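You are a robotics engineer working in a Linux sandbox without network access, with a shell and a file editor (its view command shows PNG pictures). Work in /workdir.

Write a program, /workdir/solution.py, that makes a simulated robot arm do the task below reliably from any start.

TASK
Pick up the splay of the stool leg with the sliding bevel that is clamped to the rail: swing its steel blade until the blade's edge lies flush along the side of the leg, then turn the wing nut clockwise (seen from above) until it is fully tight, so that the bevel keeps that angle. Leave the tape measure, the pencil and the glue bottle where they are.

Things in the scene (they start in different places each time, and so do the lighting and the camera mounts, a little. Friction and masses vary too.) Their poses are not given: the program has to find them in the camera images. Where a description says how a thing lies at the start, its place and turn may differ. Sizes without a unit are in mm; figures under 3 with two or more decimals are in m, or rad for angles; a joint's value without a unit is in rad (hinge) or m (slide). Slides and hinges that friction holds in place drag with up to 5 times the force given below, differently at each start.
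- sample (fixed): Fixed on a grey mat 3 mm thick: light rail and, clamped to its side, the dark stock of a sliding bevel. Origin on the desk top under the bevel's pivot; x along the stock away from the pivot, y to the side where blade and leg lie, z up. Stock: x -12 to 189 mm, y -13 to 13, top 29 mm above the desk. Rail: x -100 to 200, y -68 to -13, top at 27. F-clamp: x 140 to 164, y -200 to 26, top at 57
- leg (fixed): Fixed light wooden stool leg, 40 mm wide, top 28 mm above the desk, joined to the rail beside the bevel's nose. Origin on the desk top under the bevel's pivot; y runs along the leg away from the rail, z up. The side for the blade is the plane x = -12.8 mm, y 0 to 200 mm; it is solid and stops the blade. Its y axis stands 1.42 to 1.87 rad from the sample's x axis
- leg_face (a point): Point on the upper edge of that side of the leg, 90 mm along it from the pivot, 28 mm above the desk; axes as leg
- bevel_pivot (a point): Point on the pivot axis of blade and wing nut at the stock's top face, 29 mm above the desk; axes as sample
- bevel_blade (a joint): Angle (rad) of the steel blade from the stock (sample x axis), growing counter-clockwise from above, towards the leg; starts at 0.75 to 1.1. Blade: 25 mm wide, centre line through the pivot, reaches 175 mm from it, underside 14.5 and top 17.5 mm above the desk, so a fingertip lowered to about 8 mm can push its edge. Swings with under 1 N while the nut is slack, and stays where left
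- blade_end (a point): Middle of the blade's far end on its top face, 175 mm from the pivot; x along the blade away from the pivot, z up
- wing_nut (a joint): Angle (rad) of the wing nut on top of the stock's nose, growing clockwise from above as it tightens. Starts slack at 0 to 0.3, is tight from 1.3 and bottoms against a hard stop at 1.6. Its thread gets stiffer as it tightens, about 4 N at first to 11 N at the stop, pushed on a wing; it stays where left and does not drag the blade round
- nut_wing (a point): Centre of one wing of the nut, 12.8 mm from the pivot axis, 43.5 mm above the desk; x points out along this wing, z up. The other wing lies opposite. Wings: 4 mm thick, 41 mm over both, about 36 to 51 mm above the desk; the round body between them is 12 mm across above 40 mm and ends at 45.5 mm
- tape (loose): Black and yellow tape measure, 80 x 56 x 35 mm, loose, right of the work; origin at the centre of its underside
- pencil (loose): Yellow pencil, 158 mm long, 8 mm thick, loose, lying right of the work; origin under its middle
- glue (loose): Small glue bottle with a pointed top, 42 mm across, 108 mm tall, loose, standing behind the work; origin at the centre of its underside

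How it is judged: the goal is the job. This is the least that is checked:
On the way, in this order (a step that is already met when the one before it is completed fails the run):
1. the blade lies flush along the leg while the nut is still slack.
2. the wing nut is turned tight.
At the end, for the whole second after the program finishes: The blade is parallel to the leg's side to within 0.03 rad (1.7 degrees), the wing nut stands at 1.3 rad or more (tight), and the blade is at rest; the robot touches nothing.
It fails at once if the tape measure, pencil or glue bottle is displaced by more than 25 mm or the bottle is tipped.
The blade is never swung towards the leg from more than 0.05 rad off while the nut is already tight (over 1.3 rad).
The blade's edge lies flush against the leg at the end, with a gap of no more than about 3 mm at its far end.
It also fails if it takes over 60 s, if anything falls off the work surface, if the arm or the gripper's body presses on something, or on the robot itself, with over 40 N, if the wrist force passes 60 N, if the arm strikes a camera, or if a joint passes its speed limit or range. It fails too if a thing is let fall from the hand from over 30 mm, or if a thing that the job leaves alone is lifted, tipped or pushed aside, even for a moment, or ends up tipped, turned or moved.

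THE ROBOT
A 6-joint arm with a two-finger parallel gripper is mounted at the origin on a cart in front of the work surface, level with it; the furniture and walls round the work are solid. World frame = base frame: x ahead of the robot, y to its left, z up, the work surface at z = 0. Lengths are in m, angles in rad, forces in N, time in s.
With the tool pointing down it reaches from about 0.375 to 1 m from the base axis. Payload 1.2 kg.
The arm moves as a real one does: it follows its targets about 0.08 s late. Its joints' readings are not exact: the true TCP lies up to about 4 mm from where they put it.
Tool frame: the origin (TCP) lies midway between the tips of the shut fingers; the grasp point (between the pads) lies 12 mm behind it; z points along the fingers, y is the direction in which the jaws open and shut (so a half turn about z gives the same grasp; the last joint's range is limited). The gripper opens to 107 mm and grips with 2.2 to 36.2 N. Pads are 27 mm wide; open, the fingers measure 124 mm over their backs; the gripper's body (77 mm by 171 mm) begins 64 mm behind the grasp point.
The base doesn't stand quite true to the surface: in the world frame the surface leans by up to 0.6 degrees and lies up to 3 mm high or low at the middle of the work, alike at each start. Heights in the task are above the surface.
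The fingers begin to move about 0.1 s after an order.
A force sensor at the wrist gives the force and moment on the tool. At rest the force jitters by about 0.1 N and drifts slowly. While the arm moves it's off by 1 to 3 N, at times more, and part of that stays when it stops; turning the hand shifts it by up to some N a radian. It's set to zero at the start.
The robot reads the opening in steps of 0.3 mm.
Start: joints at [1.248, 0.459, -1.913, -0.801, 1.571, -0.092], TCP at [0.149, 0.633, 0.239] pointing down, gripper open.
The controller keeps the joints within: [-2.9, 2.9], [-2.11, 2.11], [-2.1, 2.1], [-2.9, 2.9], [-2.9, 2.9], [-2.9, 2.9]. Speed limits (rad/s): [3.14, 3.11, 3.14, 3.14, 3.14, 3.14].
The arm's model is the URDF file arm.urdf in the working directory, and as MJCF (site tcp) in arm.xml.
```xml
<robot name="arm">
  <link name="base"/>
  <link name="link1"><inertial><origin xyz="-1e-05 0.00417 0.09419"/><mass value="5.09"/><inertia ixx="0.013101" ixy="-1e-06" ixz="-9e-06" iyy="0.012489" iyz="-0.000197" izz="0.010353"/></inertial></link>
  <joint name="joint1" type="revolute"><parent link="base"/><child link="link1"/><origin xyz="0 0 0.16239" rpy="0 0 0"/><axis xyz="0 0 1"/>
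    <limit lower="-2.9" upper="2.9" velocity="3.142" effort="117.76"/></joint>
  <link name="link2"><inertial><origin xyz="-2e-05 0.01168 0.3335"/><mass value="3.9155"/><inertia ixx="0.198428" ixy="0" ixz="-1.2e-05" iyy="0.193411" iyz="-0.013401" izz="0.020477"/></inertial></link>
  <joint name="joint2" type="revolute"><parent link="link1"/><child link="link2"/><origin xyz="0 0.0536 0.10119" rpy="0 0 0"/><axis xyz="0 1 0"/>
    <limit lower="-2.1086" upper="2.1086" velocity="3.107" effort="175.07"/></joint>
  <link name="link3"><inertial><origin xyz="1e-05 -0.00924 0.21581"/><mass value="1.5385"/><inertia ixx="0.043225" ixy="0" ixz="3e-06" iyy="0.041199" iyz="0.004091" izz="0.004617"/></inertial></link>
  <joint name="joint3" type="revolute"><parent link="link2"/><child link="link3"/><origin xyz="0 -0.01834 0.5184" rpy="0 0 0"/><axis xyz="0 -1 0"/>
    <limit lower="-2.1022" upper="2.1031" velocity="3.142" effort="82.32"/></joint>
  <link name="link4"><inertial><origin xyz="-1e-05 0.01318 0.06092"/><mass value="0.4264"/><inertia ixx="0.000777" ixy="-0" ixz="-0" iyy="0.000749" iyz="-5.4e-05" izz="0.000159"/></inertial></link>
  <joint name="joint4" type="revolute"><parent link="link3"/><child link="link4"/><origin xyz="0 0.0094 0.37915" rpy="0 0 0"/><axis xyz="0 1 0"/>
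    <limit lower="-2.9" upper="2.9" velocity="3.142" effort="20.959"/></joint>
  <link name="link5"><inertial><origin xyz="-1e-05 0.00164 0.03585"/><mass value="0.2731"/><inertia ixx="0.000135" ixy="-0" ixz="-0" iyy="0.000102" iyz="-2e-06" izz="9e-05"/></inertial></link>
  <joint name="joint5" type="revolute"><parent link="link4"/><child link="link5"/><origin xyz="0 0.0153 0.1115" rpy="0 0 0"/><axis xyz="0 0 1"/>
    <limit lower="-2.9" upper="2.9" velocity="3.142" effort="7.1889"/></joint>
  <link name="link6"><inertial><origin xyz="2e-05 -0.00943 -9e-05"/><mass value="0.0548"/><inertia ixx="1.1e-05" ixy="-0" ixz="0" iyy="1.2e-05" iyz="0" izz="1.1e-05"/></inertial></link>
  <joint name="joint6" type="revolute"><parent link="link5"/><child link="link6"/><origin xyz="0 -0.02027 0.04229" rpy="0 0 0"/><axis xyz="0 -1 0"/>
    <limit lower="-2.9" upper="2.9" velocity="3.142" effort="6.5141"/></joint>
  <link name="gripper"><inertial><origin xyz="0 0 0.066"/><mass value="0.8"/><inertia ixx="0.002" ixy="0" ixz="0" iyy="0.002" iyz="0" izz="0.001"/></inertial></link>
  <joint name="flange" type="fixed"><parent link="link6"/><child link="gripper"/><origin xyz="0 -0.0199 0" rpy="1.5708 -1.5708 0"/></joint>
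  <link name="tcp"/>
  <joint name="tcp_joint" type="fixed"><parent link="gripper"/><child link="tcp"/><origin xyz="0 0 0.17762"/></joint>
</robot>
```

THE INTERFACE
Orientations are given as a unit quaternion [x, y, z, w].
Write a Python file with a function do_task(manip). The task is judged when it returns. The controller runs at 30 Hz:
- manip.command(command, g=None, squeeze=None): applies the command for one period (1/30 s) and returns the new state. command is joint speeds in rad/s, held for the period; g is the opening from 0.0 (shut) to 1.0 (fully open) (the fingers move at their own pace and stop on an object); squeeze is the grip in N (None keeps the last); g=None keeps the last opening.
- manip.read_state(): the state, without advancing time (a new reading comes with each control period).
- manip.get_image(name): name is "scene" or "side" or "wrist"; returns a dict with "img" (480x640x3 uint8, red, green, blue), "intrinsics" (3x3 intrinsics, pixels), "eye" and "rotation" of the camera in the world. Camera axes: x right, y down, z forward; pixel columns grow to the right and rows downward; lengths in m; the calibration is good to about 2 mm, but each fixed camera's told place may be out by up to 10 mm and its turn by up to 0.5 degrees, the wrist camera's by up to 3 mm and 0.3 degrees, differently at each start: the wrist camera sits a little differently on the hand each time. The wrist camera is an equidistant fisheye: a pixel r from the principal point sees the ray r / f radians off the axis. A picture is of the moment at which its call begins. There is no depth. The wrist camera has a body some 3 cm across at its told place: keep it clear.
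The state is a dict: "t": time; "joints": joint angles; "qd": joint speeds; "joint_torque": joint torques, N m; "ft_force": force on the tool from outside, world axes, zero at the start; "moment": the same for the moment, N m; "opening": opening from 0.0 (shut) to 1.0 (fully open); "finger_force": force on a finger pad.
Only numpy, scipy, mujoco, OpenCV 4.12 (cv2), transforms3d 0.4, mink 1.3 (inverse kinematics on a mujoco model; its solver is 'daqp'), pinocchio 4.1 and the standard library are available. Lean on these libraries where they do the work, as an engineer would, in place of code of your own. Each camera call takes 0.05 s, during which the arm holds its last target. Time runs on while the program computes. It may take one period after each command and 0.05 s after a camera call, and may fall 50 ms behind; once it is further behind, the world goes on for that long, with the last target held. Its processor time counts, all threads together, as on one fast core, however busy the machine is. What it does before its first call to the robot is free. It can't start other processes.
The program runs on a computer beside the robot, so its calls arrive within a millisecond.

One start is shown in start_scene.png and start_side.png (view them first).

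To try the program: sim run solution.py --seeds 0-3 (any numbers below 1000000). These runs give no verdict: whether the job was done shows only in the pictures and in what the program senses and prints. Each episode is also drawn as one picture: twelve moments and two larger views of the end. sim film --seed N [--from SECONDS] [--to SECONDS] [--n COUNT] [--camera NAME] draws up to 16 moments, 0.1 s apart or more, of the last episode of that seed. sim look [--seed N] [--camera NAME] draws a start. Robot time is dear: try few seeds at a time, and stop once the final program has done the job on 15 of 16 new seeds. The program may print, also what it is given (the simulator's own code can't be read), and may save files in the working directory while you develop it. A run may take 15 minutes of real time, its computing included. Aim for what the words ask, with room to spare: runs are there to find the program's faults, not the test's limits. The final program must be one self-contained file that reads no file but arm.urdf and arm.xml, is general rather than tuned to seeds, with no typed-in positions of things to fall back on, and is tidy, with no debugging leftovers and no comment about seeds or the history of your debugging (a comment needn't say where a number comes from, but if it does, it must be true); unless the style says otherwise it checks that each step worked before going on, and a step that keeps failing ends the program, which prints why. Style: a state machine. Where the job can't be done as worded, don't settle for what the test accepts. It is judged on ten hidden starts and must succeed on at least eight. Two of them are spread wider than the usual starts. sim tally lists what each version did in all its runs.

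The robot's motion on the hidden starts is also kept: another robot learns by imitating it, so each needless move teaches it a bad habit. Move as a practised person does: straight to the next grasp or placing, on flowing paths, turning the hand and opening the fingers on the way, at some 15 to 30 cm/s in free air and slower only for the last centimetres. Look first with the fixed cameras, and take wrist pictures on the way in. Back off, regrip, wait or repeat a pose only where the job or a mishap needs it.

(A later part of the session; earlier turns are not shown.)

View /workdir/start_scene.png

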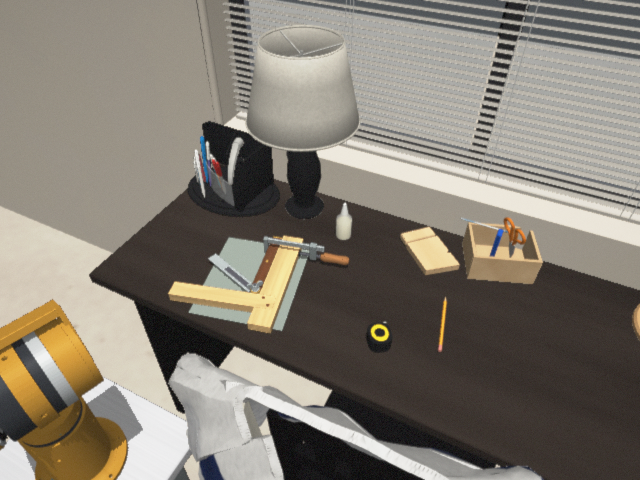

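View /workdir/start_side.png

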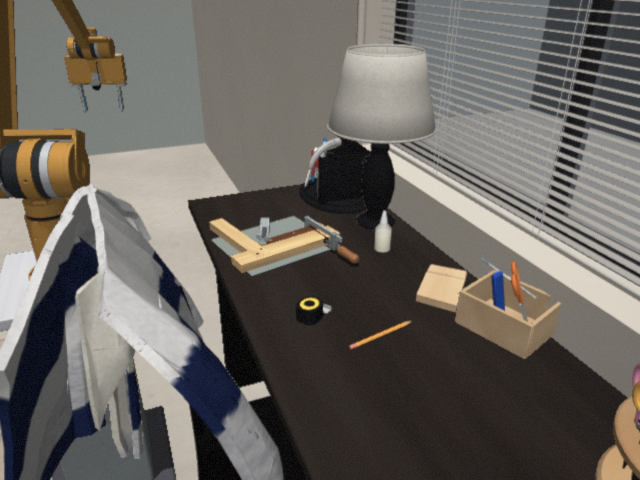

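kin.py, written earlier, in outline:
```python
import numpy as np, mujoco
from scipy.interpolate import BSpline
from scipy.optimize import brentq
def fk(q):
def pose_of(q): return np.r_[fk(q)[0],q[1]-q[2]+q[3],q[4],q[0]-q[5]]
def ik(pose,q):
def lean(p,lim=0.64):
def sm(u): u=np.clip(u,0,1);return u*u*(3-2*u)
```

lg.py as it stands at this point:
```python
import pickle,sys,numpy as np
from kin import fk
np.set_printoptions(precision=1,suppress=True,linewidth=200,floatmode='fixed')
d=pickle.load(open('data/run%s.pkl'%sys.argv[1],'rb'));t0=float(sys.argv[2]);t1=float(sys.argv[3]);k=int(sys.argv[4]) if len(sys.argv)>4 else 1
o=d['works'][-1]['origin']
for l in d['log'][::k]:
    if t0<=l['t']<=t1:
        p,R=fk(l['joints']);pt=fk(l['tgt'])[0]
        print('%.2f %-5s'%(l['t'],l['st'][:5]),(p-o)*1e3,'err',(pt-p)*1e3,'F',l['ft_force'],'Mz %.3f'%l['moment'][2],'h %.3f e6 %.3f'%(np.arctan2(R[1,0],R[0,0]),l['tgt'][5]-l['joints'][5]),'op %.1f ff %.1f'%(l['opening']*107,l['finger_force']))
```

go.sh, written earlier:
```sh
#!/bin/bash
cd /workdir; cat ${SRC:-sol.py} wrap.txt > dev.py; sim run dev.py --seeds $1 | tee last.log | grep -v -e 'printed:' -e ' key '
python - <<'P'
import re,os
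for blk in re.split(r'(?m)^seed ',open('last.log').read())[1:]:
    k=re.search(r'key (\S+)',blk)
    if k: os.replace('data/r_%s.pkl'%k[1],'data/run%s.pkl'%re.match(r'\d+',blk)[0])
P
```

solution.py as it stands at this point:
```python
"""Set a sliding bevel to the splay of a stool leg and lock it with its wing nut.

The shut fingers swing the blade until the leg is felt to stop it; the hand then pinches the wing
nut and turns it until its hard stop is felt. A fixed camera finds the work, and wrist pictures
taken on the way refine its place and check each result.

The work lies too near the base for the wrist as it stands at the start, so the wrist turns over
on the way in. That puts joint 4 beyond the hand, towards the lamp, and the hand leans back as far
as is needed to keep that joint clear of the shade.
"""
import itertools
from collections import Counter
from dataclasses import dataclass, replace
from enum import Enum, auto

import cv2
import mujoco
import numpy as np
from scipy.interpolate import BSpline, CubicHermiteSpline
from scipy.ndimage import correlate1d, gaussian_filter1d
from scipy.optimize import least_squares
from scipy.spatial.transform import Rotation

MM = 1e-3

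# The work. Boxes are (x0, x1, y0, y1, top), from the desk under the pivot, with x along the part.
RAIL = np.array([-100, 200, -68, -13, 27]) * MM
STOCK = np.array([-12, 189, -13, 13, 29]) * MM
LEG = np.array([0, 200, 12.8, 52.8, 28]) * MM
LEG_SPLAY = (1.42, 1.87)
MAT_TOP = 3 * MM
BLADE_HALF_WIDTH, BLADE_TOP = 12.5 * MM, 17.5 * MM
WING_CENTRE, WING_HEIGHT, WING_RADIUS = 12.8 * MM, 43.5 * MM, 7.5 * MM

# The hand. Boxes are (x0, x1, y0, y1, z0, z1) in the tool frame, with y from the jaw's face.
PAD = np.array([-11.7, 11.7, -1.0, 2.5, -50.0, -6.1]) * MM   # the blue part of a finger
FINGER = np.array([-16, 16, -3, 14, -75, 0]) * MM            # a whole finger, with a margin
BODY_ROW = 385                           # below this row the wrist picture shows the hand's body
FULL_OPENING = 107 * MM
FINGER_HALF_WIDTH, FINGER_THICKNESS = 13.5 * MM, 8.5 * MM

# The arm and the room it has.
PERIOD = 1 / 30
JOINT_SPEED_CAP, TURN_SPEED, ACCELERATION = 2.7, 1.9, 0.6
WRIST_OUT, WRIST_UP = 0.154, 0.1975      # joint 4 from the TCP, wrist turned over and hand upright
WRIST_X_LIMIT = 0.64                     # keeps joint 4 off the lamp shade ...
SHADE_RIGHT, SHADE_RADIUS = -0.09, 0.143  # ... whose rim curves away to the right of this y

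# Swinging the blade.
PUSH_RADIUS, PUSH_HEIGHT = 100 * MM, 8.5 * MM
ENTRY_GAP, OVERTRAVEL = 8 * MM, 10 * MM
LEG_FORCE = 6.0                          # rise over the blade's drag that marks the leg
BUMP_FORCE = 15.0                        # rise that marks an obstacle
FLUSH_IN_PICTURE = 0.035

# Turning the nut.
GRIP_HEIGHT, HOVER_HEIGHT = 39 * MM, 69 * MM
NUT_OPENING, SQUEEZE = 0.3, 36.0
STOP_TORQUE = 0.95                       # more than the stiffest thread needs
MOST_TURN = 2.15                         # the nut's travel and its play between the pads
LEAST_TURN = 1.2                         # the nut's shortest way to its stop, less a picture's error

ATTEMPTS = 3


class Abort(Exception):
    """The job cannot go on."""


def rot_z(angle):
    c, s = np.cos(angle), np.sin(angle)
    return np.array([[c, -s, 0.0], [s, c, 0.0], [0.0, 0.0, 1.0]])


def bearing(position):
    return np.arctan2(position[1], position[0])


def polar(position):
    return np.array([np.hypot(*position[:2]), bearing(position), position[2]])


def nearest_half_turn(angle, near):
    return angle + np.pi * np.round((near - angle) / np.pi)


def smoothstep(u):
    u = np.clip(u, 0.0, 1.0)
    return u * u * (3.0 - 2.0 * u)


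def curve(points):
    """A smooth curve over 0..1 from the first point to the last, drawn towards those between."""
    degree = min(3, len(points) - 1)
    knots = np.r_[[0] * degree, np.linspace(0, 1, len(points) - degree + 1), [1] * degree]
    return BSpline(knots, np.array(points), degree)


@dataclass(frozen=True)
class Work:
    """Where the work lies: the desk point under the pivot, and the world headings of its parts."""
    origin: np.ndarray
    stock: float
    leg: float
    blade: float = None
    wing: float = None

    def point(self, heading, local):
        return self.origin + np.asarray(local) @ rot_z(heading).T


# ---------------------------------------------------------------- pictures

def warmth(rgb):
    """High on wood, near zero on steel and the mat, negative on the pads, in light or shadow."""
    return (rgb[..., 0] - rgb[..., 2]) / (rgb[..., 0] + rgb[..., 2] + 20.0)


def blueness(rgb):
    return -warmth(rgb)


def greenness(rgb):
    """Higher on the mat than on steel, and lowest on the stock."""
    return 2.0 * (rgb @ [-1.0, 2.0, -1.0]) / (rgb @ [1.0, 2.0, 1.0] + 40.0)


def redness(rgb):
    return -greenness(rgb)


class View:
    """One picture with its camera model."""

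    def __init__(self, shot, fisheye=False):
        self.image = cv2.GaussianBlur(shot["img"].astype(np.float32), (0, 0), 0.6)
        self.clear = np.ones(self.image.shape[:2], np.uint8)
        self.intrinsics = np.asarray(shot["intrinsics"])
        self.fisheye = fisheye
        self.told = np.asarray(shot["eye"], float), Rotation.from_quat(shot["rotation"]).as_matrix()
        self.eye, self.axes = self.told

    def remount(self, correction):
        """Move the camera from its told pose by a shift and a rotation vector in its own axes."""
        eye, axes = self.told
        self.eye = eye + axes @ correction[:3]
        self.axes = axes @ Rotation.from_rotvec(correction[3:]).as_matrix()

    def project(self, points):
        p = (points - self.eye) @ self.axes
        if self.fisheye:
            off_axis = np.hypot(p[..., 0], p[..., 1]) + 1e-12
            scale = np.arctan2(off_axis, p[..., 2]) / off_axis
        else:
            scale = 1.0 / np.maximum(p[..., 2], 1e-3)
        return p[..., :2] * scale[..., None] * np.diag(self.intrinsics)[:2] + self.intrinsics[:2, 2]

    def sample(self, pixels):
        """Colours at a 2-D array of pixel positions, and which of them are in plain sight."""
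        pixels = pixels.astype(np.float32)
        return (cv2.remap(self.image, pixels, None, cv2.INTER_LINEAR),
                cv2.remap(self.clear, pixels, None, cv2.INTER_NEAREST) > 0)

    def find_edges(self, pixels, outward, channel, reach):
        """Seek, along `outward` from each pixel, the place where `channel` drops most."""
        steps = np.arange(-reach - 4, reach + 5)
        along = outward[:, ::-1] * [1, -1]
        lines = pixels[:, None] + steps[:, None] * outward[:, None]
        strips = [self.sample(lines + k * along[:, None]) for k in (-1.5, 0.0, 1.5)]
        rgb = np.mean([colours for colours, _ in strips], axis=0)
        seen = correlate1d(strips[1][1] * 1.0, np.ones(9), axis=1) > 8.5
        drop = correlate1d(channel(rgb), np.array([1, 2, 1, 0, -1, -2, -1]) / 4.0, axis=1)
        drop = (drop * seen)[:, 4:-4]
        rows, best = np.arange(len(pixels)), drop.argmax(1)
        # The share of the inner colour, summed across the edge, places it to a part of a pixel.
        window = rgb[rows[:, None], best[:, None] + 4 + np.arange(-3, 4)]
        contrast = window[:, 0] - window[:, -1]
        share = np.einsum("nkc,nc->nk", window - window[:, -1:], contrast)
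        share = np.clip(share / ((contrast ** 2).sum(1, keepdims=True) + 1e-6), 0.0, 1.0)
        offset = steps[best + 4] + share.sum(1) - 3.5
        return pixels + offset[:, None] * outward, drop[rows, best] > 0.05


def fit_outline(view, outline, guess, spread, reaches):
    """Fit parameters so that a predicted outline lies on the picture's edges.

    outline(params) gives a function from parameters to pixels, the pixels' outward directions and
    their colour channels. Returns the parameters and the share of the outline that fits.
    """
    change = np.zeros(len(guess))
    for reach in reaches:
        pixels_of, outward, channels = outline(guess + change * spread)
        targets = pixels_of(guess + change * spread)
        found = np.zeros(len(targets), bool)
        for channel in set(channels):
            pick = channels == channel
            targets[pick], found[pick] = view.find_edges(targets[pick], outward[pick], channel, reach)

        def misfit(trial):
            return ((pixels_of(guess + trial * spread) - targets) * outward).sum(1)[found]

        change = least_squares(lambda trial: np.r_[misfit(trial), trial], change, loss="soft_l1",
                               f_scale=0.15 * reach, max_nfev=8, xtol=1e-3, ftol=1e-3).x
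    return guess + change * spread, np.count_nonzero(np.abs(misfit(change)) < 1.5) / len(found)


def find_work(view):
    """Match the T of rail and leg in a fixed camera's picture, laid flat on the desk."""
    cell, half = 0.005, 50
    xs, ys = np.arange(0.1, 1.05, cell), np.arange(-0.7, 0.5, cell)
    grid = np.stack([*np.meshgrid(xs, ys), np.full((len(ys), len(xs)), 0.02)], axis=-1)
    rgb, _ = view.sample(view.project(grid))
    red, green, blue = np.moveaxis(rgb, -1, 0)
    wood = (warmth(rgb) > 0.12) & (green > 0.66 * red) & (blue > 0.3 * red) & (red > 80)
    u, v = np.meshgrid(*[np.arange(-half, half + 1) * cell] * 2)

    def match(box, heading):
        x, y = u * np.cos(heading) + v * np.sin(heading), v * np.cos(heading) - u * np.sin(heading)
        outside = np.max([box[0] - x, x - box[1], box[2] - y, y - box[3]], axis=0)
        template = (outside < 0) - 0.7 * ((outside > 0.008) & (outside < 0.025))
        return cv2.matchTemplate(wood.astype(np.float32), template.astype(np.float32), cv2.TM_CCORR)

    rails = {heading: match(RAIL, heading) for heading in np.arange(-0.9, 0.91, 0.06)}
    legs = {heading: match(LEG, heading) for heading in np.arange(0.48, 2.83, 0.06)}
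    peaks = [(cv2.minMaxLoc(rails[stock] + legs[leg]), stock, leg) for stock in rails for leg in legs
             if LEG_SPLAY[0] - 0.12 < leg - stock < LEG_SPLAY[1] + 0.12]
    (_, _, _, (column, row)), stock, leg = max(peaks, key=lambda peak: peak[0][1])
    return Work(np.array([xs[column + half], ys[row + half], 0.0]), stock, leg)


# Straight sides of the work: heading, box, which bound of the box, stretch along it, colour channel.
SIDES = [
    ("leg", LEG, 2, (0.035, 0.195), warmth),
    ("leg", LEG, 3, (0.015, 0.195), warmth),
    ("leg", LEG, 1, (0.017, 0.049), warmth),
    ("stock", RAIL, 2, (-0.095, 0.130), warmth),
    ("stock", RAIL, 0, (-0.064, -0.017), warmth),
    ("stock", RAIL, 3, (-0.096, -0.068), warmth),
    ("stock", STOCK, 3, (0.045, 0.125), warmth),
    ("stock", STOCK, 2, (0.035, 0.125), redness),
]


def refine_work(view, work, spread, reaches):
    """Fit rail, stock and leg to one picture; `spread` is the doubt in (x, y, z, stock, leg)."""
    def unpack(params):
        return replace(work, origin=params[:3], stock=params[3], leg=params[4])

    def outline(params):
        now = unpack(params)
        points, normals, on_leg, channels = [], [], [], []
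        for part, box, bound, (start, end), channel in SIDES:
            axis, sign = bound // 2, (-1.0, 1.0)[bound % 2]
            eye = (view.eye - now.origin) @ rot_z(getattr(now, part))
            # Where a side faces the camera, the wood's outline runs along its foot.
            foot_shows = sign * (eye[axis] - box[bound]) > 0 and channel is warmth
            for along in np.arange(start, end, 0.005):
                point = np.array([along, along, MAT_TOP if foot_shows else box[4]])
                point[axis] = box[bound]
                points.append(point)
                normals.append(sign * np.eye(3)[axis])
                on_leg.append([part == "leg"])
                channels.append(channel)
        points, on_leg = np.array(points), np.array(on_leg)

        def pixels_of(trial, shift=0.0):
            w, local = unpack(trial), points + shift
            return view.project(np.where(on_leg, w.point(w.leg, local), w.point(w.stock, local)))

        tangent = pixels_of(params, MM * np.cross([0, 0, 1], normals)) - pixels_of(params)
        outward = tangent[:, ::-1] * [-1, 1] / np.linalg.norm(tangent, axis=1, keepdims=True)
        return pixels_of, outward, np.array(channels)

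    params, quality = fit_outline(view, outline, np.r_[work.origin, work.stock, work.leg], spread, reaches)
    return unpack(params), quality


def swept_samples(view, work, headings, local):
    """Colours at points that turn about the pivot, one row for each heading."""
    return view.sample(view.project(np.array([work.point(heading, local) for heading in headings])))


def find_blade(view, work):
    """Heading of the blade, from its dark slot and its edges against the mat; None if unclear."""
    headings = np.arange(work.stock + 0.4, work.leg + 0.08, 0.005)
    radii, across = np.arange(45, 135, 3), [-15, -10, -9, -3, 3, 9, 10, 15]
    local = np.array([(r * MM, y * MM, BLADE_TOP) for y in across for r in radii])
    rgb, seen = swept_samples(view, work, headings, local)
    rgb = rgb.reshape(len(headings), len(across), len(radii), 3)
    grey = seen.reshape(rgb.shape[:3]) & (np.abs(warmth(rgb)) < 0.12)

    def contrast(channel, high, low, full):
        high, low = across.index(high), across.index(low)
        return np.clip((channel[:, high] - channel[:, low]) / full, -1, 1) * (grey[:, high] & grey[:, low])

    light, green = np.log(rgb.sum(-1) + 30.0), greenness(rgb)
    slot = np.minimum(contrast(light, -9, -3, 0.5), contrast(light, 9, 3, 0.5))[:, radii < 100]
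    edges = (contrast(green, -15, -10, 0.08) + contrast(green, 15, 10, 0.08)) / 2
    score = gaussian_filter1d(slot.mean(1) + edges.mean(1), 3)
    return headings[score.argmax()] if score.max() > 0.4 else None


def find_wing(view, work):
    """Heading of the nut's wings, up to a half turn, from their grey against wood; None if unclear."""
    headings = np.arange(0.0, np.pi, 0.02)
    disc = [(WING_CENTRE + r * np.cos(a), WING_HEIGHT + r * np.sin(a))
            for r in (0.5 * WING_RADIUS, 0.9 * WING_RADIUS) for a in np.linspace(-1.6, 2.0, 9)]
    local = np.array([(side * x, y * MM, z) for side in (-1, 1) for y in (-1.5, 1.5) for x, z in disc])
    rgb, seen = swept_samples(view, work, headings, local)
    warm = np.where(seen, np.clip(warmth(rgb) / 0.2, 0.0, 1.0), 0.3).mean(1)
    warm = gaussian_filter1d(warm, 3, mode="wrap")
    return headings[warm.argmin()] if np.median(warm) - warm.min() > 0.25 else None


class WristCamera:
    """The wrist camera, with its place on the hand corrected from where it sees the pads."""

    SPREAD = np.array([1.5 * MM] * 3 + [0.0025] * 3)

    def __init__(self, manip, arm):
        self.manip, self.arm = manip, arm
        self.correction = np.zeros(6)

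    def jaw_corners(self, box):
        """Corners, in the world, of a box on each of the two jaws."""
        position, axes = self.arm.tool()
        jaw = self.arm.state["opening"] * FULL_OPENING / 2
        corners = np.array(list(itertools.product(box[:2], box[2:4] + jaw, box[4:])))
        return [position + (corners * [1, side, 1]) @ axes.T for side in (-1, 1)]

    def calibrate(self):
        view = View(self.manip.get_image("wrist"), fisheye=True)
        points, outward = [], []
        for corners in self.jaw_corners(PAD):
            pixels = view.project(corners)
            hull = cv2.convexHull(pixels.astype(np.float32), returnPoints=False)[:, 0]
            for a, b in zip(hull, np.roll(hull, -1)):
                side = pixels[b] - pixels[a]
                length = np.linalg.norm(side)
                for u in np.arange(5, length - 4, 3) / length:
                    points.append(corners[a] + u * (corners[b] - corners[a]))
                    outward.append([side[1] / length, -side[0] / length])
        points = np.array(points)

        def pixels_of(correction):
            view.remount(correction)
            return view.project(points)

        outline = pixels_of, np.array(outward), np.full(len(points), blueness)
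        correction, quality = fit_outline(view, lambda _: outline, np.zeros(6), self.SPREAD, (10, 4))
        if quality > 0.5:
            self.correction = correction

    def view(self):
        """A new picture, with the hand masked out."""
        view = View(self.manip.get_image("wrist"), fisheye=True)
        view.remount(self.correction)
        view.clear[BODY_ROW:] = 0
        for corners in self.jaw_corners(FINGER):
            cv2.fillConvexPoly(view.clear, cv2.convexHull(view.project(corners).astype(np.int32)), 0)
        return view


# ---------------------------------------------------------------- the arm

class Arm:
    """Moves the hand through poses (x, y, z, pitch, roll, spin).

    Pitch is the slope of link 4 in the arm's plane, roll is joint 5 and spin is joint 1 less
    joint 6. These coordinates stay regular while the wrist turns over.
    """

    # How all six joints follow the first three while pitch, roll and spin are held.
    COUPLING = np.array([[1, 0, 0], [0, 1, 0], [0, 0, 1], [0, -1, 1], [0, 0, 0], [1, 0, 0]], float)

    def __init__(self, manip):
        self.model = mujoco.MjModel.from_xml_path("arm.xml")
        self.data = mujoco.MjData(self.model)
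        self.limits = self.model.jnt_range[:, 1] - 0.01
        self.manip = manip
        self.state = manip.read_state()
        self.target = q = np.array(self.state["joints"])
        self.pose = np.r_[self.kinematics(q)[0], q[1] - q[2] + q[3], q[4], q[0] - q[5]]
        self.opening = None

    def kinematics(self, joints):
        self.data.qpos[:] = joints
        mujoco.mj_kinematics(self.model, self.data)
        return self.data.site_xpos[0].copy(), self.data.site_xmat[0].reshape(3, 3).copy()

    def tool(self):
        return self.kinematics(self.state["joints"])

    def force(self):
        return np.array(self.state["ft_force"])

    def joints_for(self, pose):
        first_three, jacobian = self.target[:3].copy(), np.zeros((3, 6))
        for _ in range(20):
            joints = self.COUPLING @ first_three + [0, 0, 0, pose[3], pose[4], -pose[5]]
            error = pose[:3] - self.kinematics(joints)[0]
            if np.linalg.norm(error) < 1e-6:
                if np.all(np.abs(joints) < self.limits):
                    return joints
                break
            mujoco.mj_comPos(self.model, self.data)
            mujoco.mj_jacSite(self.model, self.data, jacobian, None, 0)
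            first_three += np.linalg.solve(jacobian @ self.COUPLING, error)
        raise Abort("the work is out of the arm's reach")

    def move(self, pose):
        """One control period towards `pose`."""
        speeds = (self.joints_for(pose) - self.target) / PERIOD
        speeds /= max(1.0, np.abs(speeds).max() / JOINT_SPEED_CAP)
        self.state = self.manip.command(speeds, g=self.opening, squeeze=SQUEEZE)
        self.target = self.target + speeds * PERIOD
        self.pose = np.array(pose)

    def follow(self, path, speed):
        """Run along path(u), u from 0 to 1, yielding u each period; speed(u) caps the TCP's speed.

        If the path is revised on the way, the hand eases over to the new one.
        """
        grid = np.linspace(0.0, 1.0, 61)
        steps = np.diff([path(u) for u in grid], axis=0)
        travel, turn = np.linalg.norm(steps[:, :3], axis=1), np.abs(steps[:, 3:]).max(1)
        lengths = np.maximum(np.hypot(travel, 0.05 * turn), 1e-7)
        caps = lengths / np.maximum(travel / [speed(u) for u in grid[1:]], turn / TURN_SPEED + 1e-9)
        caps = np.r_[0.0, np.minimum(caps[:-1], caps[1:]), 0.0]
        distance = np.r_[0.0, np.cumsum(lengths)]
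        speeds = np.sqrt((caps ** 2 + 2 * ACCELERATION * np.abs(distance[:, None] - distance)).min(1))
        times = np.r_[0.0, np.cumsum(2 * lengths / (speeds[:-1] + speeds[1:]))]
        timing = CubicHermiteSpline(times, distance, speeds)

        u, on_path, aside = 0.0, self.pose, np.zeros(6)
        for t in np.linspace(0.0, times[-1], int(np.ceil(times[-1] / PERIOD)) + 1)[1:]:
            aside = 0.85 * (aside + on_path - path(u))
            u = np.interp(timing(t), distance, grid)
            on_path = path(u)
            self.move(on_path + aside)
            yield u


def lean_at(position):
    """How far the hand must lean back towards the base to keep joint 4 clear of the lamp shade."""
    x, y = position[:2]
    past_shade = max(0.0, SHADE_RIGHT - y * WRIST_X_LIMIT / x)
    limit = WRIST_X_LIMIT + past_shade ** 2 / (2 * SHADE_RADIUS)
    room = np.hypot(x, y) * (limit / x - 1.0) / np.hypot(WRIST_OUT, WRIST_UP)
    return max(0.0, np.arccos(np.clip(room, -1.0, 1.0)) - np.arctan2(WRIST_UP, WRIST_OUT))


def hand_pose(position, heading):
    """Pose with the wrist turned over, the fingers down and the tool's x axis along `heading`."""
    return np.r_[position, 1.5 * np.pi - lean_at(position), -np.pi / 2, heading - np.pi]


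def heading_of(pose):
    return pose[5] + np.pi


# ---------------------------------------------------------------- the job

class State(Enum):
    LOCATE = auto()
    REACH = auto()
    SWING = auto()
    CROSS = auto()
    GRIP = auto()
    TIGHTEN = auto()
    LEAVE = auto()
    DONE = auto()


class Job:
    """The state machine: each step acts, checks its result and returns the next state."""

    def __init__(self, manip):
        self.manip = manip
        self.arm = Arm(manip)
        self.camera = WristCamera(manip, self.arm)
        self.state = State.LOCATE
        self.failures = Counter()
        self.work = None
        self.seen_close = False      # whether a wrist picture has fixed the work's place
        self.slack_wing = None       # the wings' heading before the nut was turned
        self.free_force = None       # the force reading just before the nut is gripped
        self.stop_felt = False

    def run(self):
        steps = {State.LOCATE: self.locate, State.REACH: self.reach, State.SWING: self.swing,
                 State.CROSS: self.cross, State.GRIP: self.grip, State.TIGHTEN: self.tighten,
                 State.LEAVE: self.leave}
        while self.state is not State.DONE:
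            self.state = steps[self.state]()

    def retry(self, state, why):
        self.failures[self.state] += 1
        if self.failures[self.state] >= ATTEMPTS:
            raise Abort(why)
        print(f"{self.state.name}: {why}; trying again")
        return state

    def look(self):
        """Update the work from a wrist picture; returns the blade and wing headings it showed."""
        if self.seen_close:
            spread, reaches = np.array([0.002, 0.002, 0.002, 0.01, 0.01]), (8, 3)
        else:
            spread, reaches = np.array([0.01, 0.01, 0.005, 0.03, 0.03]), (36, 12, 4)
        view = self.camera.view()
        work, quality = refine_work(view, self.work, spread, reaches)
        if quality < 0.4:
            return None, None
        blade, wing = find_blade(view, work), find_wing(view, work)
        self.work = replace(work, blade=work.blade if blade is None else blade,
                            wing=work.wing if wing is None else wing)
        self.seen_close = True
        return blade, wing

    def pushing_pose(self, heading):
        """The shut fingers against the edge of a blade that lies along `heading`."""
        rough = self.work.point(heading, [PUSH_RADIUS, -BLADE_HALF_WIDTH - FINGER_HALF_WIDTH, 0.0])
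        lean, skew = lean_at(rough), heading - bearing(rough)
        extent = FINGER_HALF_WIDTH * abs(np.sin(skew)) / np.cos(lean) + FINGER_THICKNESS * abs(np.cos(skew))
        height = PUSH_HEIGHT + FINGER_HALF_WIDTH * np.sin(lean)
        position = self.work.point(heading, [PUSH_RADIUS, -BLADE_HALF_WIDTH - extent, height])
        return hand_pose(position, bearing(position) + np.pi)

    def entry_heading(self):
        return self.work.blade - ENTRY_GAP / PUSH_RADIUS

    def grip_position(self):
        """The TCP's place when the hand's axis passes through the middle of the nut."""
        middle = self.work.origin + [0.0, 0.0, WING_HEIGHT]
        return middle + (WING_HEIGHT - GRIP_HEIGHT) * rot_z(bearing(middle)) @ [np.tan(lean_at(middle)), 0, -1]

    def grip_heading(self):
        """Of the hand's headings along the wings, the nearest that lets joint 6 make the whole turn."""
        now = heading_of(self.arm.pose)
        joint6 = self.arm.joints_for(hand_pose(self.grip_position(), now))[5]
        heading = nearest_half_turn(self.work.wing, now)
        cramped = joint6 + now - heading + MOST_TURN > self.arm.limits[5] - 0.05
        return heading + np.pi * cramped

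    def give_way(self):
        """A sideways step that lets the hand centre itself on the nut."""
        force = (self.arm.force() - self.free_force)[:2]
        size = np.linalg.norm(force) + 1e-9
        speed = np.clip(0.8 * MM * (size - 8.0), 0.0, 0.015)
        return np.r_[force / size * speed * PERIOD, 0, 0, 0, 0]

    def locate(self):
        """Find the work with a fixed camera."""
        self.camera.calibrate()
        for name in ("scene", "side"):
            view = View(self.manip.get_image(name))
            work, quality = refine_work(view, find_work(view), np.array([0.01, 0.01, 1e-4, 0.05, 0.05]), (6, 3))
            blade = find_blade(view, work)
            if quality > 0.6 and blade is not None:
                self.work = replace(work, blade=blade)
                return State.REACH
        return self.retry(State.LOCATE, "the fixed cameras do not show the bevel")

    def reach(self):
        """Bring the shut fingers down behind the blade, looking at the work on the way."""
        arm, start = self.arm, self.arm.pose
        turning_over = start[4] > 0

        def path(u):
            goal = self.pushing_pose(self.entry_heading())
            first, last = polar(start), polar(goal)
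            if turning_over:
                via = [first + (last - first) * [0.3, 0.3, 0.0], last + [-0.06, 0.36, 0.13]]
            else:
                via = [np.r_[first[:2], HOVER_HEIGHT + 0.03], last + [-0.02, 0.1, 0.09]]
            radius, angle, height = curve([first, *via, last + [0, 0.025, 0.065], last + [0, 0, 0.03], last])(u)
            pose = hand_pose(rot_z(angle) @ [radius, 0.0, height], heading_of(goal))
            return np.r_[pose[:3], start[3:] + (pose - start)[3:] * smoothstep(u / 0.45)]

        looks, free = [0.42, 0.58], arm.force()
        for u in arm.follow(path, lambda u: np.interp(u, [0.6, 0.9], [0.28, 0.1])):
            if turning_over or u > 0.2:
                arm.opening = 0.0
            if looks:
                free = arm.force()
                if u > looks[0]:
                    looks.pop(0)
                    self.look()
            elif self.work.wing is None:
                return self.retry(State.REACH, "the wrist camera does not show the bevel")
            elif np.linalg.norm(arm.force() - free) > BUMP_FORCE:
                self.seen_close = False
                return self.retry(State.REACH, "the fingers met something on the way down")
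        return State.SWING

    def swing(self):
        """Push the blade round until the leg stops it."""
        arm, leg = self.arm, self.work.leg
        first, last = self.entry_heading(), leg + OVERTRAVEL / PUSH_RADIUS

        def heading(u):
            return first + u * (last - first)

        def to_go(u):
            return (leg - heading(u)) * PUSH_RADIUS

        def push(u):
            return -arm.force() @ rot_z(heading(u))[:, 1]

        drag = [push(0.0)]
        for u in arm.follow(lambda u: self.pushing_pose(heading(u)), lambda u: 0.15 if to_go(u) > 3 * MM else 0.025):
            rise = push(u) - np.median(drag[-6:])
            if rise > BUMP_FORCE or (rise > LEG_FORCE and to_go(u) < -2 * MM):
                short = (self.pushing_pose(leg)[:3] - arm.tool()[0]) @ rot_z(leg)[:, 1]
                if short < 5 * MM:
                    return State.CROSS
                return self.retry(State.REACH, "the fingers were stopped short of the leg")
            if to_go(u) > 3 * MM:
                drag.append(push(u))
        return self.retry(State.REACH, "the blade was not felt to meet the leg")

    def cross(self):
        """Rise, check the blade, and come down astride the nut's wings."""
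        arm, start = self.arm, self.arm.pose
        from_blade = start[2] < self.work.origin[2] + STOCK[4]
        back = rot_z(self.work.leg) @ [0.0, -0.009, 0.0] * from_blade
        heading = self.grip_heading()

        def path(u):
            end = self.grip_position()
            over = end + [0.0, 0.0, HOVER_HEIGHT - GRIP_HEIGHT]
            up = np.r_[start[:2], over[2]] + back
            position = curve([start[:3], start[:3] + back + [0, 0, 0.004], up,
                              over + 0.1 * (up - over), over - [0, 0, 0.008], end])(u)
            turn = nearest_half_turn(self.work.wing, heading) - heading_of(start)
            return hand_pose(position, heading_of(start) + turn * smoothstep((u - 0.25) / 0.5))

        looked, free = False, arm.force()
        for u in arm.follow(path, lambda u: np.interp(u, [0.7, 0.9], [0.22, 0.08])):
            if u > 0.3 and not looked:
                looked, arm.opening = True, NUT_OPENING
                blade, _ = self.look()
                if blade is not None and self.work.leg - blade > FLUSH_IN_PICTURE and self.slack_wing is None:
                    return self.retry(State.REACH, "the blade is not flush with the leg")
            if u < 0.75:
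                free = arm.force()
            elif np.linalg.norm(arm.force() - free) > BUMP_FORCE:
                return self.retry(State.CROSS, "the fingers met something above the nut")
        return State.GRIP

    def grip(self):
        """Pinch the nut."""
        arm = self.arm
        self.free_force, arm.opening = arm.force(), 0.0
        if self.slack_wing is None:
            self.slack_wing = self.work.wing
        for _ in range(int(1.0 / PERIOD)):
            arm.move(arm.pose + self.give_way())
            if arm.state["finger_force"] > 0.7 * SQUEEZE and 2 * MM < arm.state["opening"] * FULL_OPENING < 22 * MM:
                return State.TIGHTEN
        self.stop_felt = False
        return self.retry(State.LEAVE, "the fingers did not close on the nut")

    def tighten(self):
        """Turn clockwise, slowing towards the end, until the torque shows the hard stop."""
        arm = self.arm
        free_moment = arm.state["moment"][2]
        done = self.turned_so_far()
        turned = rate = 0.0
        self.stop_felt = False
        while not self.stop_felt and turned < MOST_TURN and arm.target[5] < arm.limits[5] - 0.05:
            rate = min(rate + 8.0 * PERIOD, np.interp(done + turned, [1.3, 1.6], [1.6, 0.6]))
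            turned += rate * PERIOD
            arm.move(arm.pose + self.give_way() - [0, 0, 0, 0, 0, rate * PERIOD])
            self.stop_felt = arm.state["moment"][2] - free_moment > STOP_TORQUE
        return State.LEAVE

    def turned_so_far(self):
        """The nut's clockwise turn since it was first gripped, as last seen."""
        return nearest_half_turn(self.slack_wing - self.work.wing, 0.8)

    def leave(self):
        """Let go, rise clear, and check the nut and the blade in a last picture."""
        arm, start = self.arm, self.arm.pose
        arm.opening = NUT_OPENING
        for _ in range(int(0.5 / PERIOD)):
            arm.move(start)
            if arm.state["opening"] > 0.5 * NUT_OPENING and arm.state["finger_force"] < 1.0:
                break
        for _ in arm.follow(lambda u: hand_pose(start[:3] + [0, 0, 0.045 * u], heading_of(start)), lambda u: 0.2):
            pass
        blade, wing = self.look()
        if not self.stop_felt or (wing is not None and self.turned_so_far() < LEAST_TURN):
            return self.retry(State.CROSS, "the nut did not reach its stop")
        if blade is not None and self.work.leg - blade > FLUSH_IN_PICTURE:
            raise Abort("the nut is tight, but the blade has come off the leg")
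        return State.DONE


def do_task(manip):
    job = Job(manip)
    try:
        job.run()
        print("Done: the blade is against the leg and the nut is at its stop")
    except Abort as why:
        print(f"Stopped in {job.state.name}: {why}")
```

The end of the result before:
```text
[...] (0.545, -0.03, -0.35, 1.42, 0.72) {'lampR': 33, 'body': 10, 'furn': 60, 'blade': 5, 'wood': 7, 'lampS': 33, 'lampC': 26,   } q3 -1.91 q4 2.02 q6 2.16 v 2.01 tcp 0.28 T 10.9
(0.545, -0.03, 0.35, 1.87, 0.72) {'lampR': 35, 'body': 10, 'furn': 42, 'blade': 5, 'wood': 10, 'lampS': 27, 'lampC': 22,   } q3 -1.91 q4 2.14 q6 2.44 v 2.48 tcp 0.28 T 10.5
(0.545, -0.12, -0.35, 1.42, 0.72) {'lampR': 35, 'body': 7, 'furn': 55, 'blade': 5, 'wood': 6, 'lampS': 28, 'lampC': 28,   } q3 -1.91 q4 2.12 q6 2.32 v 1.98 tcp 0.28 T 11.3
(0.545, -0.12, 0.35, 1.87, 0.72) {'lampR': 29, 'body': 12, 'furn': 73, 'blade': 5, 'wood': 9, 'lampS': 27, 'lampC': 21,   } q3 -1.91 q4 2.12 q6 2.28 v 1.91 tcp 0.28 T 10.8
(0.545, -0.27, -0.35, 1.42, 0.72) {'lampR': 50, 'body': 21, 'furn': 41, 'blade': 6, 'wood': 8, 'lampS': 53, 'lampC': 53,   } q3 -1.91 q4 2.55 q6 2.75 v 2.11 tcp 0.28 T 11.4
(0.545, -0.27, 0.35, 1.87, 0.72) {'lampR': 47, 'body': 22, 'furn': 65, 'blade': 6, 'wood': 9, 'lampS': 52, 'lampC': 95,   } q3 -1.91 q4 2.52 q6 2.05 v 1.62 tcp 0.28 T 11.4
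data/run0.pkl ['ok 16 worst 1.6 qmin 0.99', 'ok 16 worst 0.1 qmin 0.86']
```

```bash
cd /workdir; cat solution.py > touch.py; cat >> touch.py <<'E'
_sw=Job.swing
def _swing(self):
    arm=self.arm;p=arm.pose.copy()
    for i in range(6): arm.move(p)
    f=arm.force()[2]
    for i in range(60):
        arm.move(arm.pose-[0,0,.0003,0,0,0])
        if arm.force()[2]-f>4: break
    z=arm.tool()[0][2]-self.work.origin[2];l=lean_at(p)
    print('touch: lean %.0f tcp z %.1f low corner %.1f (mat 3.0); clearance at push height %.1f'%(np.degrees(l),z*1e3,(z-.0135*np.sin(l))*1e3,(p[2]-arm.tool()[0][2])*1e3))
    q=arm.pose.copy()
    for i in range(10): arm.move(q+(p-q)*(i+1)/10)
    return _sw(self)
Job.swing=_swing
E
SRC=touch.py ./go.sh 4; SRC=touch.py ./go.sh 1;  SRC=touch.py ./go.sh 6
```

```text
seed 4: ran (12.43 s)
  peaks (forces smoothed over 0.04 s; joint_speed as a share of its limit): {'wrist_N': 11.22, 'joint_speed': 0.63}
    2.87 REACH [True, True] [527.5 -97.1   1.5] st -0.202 leg 1.503 gap 0.433 wing -0.940
    3.32 REACH [True, True] [526.9 -98.    0.6] st -0.203 leg 1.504 gap 0.439 wing -0.899
    touch: lean 33 tcp z 8.6 low corner 1.3 (mat 3.0); clearance at push height 7.1
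    7.03 CROSS [True, True] [527.3 -97.6   0.2] st -0.200 leg 1.502 gap -0.003 wing -0.882
    11.08 LEAVE [False, True] [526.7 -95.9  -1. ] st -0.201 leg 1.499 gap -0.007 wing -2.361
    DONE
    lean 10 q6 -2.35->-0.60 Mz mid 0.19 op 9.0 Fmax 10.2 short -0.9 grip off [-2.6 -1.4  1.6]
seed 4 drawn, picture: /workdir/pics/film_21_4.png
1 run
seed 1: ran (11.87 s)
  peaks (forces smoothed over 0.04 s; joint_speed as a share of its limit): {'wrist_N': 10.67, 'joint_speed': 0.8}
    2.63 REACH [True, True] [480.9 -23.6  -0.1] st 0.234 leg 1.604 gap 0.654 wing -0.875
    3.05 REACH [True, True] [480.4 -23.4   0.1] st 0.233 leg 1.605 gap 0.655 wing -0.835
    touch: lean 17 tcp z 5.3 low corner 1.3 (mat 3.0); clearance at push height 7.0
    6.87 CROSS [True, True] [480.5 -23.1  -0.5] st 0.234 leg 1.606 gap 0.006 wing -0.795
    10.52 LEAVE [True, True] [477.1 -23.6  -0.7] st 0.233 leg 1.605 gap -0.000 wing -2.375
    DONE
    lean 0 q6 0.39->2.28 Mz mid 0.18 op 9.3 Fmax 12.8 short 1.3 grip off [-0.2 -0.5  0.2]
seed 1 drawn, picture: /workdir/pics/film_22_1.png
1 run
seed 6: ran (12.23 s)
  peaks (forces smoothed over 0.04 s; joint_speed as a share of its limit): {'wrist_N': 14.55, 'joint_speed': 0.58}
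    3.20 REACH [True, True] [ 511.7 -212.8   -0.4] st -0.097 leg 1.617 gap 0.592 wing -1.365
    3.68 REACH [True, True] [ 510.4 -212.6    2.1] st -0.057 leg 1.581 gap 0.571 wing -0.905
    touch: lean 23 tcp z 5.6 low corner 0.3 (mat 3.0); clearance at push height 8.1
    7.57 CROSS [True, True] [ 510.6 -212.5    1. ] st -0.056 leg 1.574 gap 0.019 wing -0.786
    10.88 LEAVE [True, True] [ 506.9 -213.    -0.7] st -0.051 leg 1.568 gap 0.008 wing -2.391
    DONE
    lean 0 q6 0.34->2.01 Mz mid 0.14 op 5.4 Fmax 20.1 short 2.2 grip off [0.7 0.5 3.5]
seed 6 drawn, picture: /workdir/pics/film_23_6.png
1 run
```

```bash
cd /workdir; cat > ov.py <<'E'
import pickle,sys,numpy as np,cv2
import solution as S
from kin import fk
class A:
    def tool(s): return fk(s.state['joints'])
class M:
    def get_image(s,n): return s.shot
rows=[]
for seed in sys.argv[1:]:
    d=pickle.load(open('data/run%s.pkl'%seed,'rb'));a=A();m=M();c=S.WristCamera(m,a);c.correction=d['corr'];print(seed,(c.correction*1e3).round(1));r=[]
    for x,w in list(zip([x for x in d['shots'] if x[3]!='LOCATE'],d['works']))[:4]:
        m.shot=x[1];a.state=x[2];v=c.view();w=S.Work(**w);im=np.clip(v.image*1.2*(.6+.4*v.clear[...,None]),0,255).astype('u1')
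        def line(h,L,col):
            L=np.array(L);P=np.vstack([np.linspace(a,b,8) for a,b in zip(L,L[1:])]);cv2.polylines(im,[(v.project(w.point(h,P))*8).round().astype('i4')],False,col,1,cv2.LINE_AA,3)
        for h,b in((w.leg,S.LEG),(w.stock,S.RAIL),(w.stock,S.STOCK),(w.blade,[.03,.175,-.0125,.0125,.0175])):
            line(h,[(b[i],b[j],b[4]) for i,j in((0,2),(1,2),(1,3),(0,3))],(0,255,0))
        if w.wing is not None: line(w.wing,[(-.02,0,.0435),(.02,0,.0435)],(255,0,255))
        r.append(im)
    rows.append(np.hstack(r))
I=np.vstack(rows) if len(rows)>1 else np.vstack(np.hsplit(rows[0],2))
cv2.imwrite('pics/a.png',I[...,::-1])
E
python ov.py 6; python lg.py 6 8.2 10.5 2
```

View /workdir/pics/a.png

```text
6 [-1.3  0.1  1.9  0.3  0.5  0.4]
8.22 CROSS [ 5.6  4.1 63.6] err [-1.3 -2.0 -7.5] F [-2.7 -0.9  0.4] Mz -0.004 h 2.299 e6 -0.005 op 32.2 ff 0.0
8.28 CROSS [ 4.5  1.5 57.9] err [-0.6 -0.4 -6.9] F [-3.0 -0.6 -0.1] Mz -0.001 h 2.298 e6 -0.003 op 32.2 ff 0.0
8.35 CROSS [ 4.1  1.0 51.8] err [-0.4 -0.4 -6.0] F [-2.7 -0.8  0.7] Mz 0.002 h 2.299 e6 -0.001 op 32.2 ff 0.0
8.42 CROSS [ 4.0  1.1 46.1] err [-0.2 -0.6 -4.1] F [-2.5  0.3 -0.0] Mz -0.000 h 2.300 e6 -0.000 op 32.2 ff 0.0
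8.48 CROSS [ 3.7  1.2 41.8] err [ 0.0 -0.7 -1.1] F [-2.5 -0.1  0.0] Mz -0.000 h 2.301 e6 -0.000 op 32.2 ff 0.0
8.55 GRIP  [ 3.6  1.2 40.0] err [ 0.1 -0.7  0.7] F [-2.7 -0.3 -0.1] Mz -0.003 h 2.301 e6 -0.000 op 32.2 ff 0.0
8.62 GRIP  [ 3.8  1.1 40.0] err [-0.1 -0.6  0.7] F [-2.4 -0.2  0.2] Mz 0.013 h 2.301 e6 -0.000 op 29.7 ff 0.0
8.68 GRIP  [ 4.0  1.1 40.2] err [-0.2 -0.5  0.4] F [-2.6 -0.1  0.5] Mz -0.004 h 2.301 e6 0.000 op 19.2 ff 0.0
8.75 GRIP  [ 3.3  0.3 40.7] err [ 0.4  0.2 -0.1] F [-5.5 -5.5 20.1] Mz -0.008 h 2.301 e6 0.000 op 7.9 ff 42.0
8.82 TIGHT [ 3.3  0.3 42.5] err [ 0.4  0.2 -1.9] F [-7.7 -0.0  4.6] Mz 0.056 h 2.296 e6 0.023 op 3.7 ff 39.5
8.88 TIGHT [ 3.3  0.3 42.5] err [ 0.5  0.2 -1.8] F [-6.6 -1.2  8.6] Mz 0.101 h 2.267 e6 0.056 op 3.7 ff 39.7
8.95 TIGHT [ 3.2  0.2 42.5] err [ 0.6  0.3 -1.8] F [-8.4 -0.3  8.0] Mz 0.108 h 2.204 e6 0.090 op 3.7 ff 39.7
9.02 TIGHT [ 3.1  0.1 42.5] err [ 0.7  0.4 -1.9] F [-7.4  0.1  8.7] Mz 0.097 h 2.110 e6 0.104 op 3.7 ff 39.7
9.08 TIGHT [ 2.9  0.0 42.5] err [ 0.9  0.5 -1.8] F [-7.8 -0.7  7.7] Mz 0.096 h 2.006 e6 0.106 op 3.7 ff 39.7
9.15 TIGHT [ 2.7 -0.1 42.5] err [ 1.0  0.6 -1.9] F [-9.2 -0.8  7.9] Mz 0.096 h 1.900 e6 0.107 op 3.7 ff 39.7
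9.22 TIGHT [ 2.5 -0.1 42.5] err [ 1.2  0.6 -1.8] F [-8.6 -2.4  7.3] Mz 0.097 h 1.793 e6 0.107 op 3.7 ff 39.7
9.28 TIGHT [ 2.3 -0.2 42.5] err [ 1.4  0.7 -1.9] F [-9.7 -1.4  6.5] Mz 0.108 h 1.686 e6 0.107 op 3.7 ff 39.7
9.35 TIGHT [ 2.1 -0.2 42.5] err [ 1.6  0.7 -1.9] F [-8.9 -1.0  6.0] Mz 0.104 h 1.579 e6 0.107 op 3.7 ff 39.7
9.42 TIGHT [ 1.9 -0.2 42.5] err [ 1.8  0.7 -1.9] F [-9.1 -1.4  5.7] Mz 0.122 h 1.473 e6 0.107 op 3.7 ff 39.7
9.48 TIGHT [ 1.7 -0.1 42.5] err [ 2.0  0.6 -1.9] F [-10.4  -0.5   5.7] Mz 0.132 h 1.366 e6 0.107 op 3.7 ff 39.7
9.55 TIGHT [ 1.5 -0.1 42.5] err [ 2.2  0.6 -1.9] F [-11.2  -0.9   6.0] Mz 0.152 h 1.259 e6 0.107 op 3.7 ff 39.7
9.62 TIGHT [ 1.4 -0.0 42.5] err [ 2.3  0.5 -1.9] F [-11.0  -1.3   6.7] Mz 0.150 h 1.153 e6 0.107 op 3.7 ff 39.8
9.68 TIGHT [ 1.2  0.1 42.5] err [ 2.5  0.4 -1.9] F [-11.2  -1.0   5.7] Mz 0.155 h 1.046 e6 0.106 op 3.7 ff 39.9
9.75 TIGHT [ 1.0  0.2 42.5] err [ 2.6  0.3 -1.9] F [-11.7  -1.3   6.1] Mz 0.174 h 0.943 e6 0.092 op 3.7 ff 39.9
9.82 TIGHT [ 0.9  0.3 42.5] err [ 2.7  0.2 -1.9] F [-11.3  -0.5   6.9] Mz 0.171 h 0.856 e6 0.074 op 3.7 ff 40.0
9.88 TIGHT [ 0.8  0.4 42.5] err [ 2.7  0.1 -1.9] F [-11.0   0.2   6.9] Mz 0.188 h 0.786 e6 0.059 op 3.7 ff 40.0
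9.95 TIGHT [ 0.7  0.4 42.5] err [ 2.7  0.0 -1.8] F [-11.6  -0.7   6.7] Mz 0.186 h 0.730 e6 0.047 op 3.7 ff 40.1
10.02 TIGHT [ 0.7  0.5 42.5] err [ 2.7 -0.0 -1.9] F [-10.3  -0.6   8.4] Mz 0.456 h 0.686 e6 0.043 op 3.7 ff 40.1
10.08 TIGHT [ 0.7  0.5 42.5] err [ 2.7 -0.0 -1.9] F [-10.4  -0.5   9.5] Mz 0.846 h 0.647 e6 0.044 op 4.2 ff 44.2
10.15 LEAVE [ 0.7  0.5 42.5] err [ 2.8 -0.0 -1.9] F [-10.0  -0.9   8.2] Mz 0.997 h 0.609 e6 0.025 op 4.8 ff 45.6
10.22 LEAVE [ 0.7  0.5 42.5] err [ 2.8 -0.0 -1.9] F [-10.3  -1.0   7.9] Mz 1.047 h 0.593 e6 0.009 op 5.1 ff 45.8
10.28 LEAVE [ 2.7  0.2 41.6] err [ 0.7  0.3 -1.0] F [ 1.2 -1.7  0.9] Mz 0.060 h 0.585 e6 0.002 op 12.4 ff 0.6
10.35 LEAVE [ 3.9 -0.2 41.4] err [-0.5  0.7 -0.4] F [ 1.1 -1.2 -0.0] Mz 0.051 h 0.584 e6 0.001 op 24.6 ff 0.0
10.42 LEAVE [ 4.0 -0.2 41.5] err [-0.6  0.6  2.0] F [ 1.0 -1.4 -0.2] Mz 0.040 h 0.584 e6 0.000 op 30.2 ff 0.0
10.48 LEAVE [ 3.7  0.1 43.1] err [-0.3  0.4  5.4] F [ 1.2 -0.7 -0.6] Mz 0.054 h 0.584 e6 0.000 op 31.7 ff 0.0
```

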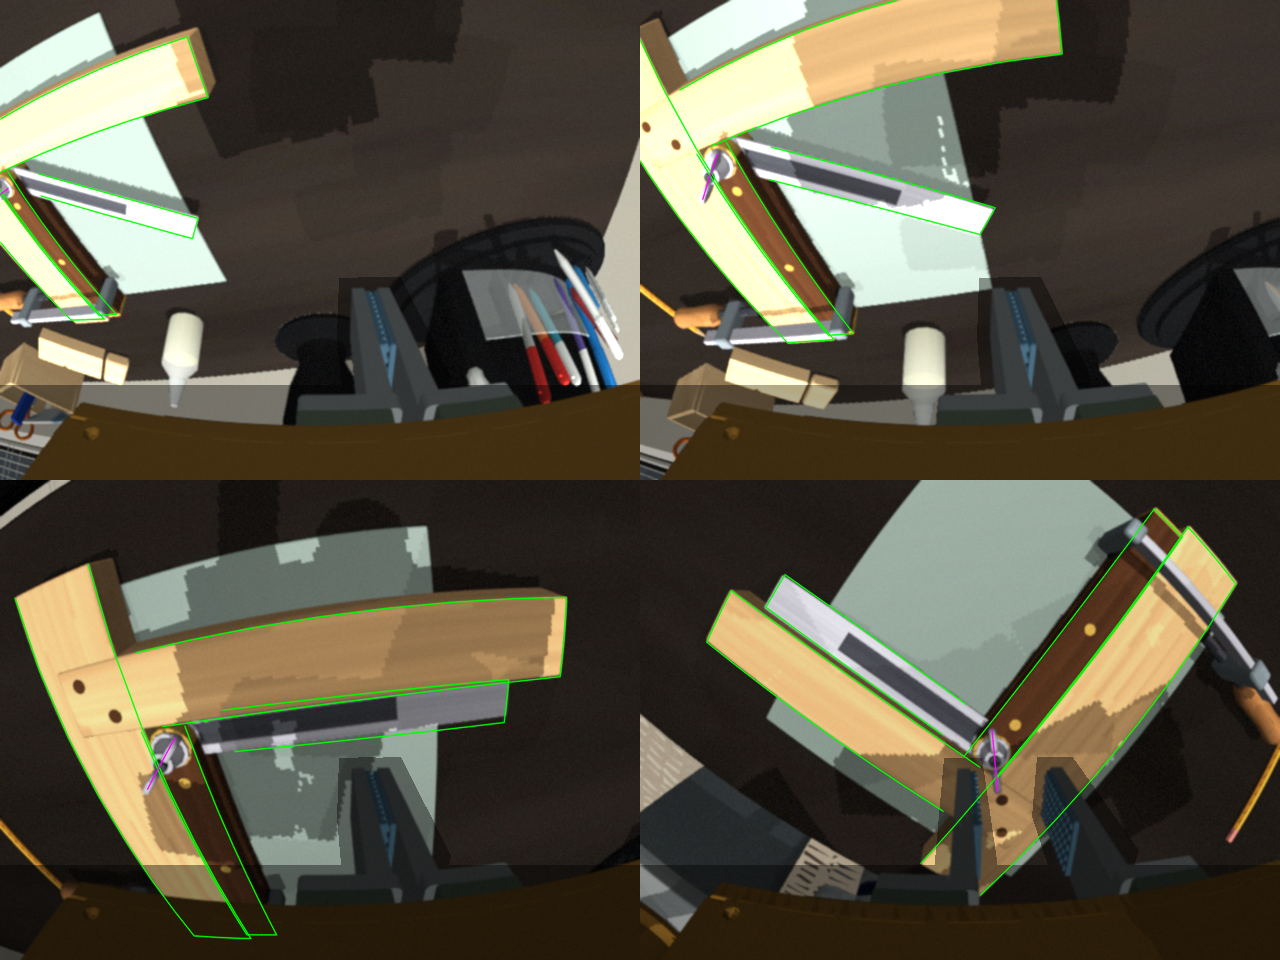

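```bash
cd /workdir; sed -i 's/looks, free = \[0.42, 0.58\]/looks, free = [0.5, 0.64]/; s/GRIP_HEIGHT, HOVER_HEIGHT = 39 \* MM, 69 \* MM/GRIP_HEIGHT, HOVER_HEIGHT = 37 * MM, 67 * MM/' solution.py; ./go.sh 20-23
```

```text
seed 20: ran (10.83 s)
  peaks (forces smoothed over 0.04 s; joint_speed as a share of its limit): {'wrist_N': 14.61, 'joint_speed': 0.62}
    3.13 REACH [True, True] [ 509.5 -112.9   -0.5] st 0.018 leg 1.864 gap 0.864 wing -0.919
    3.45 REACH [True, True] [ 509.1 -112.3   -0.2] st 0.017 leg 1.868 gap 0.868 wing -0.899
    5.87 CROSS [True, True] [ 509.5 -111.5   -0.3] st 0.018 leg 1.865 gap 0.015 wing -0.859
    9.48 LEAVE [True, True] [ 506.2 -111.7   -0.4] st 0.019 leg 1.862 gap 0.002 wing -2.381
    DONE
    lean 2 q6 0.51->2.36 Mz mid 0.13 op 11.0 Fmax 11.0 short 1.8 grip off [0.6 0.4 0.4]
seed 21: ran (10.7 s)
  peaks (forces smoothed over 0.04 s; joint_speed as a share of its limit): {'wrist_N': 11.72, 'joint_speed': 0.81}
    2.90 REACH [True, True] [511.  -23.2   0.1] st -0.195 leg 1.473 gap 0.378 wing -0.967
    3.22 REACH [True, True] [510.3 -23.4   0.2] st -0.195 leg 1.473 gap 0.383 wing -0.947
    5.37 CROSS [True, True] [510.8 -22.9  -0.3] st -0.197 leg 1.477 gap 0.022 wing -0.944
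    9.35 LEAVE [False, True] [510.1 -21.9  -1.5] st -0.195 leg 1.469 gap 0.016 wing -2.347
    DONE
    lean 7 q6 -2.16->-0.39 Mz mid 0.14 op 10.7 Fmax 10.2 short -1.1 grip off [-2.  -0.9  1.4]
seed 22: ran (11.27 s)
  peaks (forces smoothed over 0.04 s; joint_speed as a share of its limit): {'wrist_N': 10.28, 'joint_speed': 0.54}
    3.63 REACH [True, True] [ 528.3 -255.2   -1.3] st 0.108 leg 1.776 gap 0.996 wing -1.029
    3.98 REACH [True, True] [ 527.3 -250.6    1.2] st 0.093 leg 1.798 gap 1.013 wing -1.014
    6.50 CROSS [True, True] [ 527.6 -248.5    1. ] st 0.089 leg 1.796 gap 0.006 wing -0.950
    9.92 LEAVE [True, True] [ 524.8 -249.     0.5] st 0.088 leg 1.799 gap -0.001 wing -2.409
    DONE
    lean 0 q6 0.32->2.09 Mz mid 0.14 op 10.7 Fmax 11.2 short 1.0 grip off [-0.3  0.2  0.7]
seed 23: ran (11.27 s)
  peaks (forces smoothed over 0.04 s; joint_speed as a share of its limit): {'wrist_N': 9.08, 'joint_speed': 0.64}
    3.17 REACH [True, True] [ 501.2 -122.6    1.1] st -0.185 leg 1.522 gap 0.512 wing -0.937
    3.48 REACH [True, True] [ 500.2 -122.8    0.7] st -0.188 leg 1.524 gap 0.519 wing -0.874
    5.70 CROSS [True, True] [ 500.9 -122.5    0.7] st -0.183 leg 1.522 gap 0.022 wing -0.879
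    9.92 LEAVE [False, False] [ 500.8 -120.7   -0.5] st -0.182 leg 1.515 gap 0.016 wing -0.880
    DONE
    lean 0 q6 -2.44->-0.61 Mz mid 0.04 op 9.9 Fmax 11.2 short -1.2 grip off [-2.8 -1.4  1.7]
seed 20 drawn, picture: /workdir/pics/film_27_20.png
seed 21 drawn, picture: /workdir/pics/film_27_21.png
seed 22 drawn, picture: /workdir/pics/film_27_22.png
seed 23 drawn, picture: /workdir/pics/film_27_23.png
4 run
```

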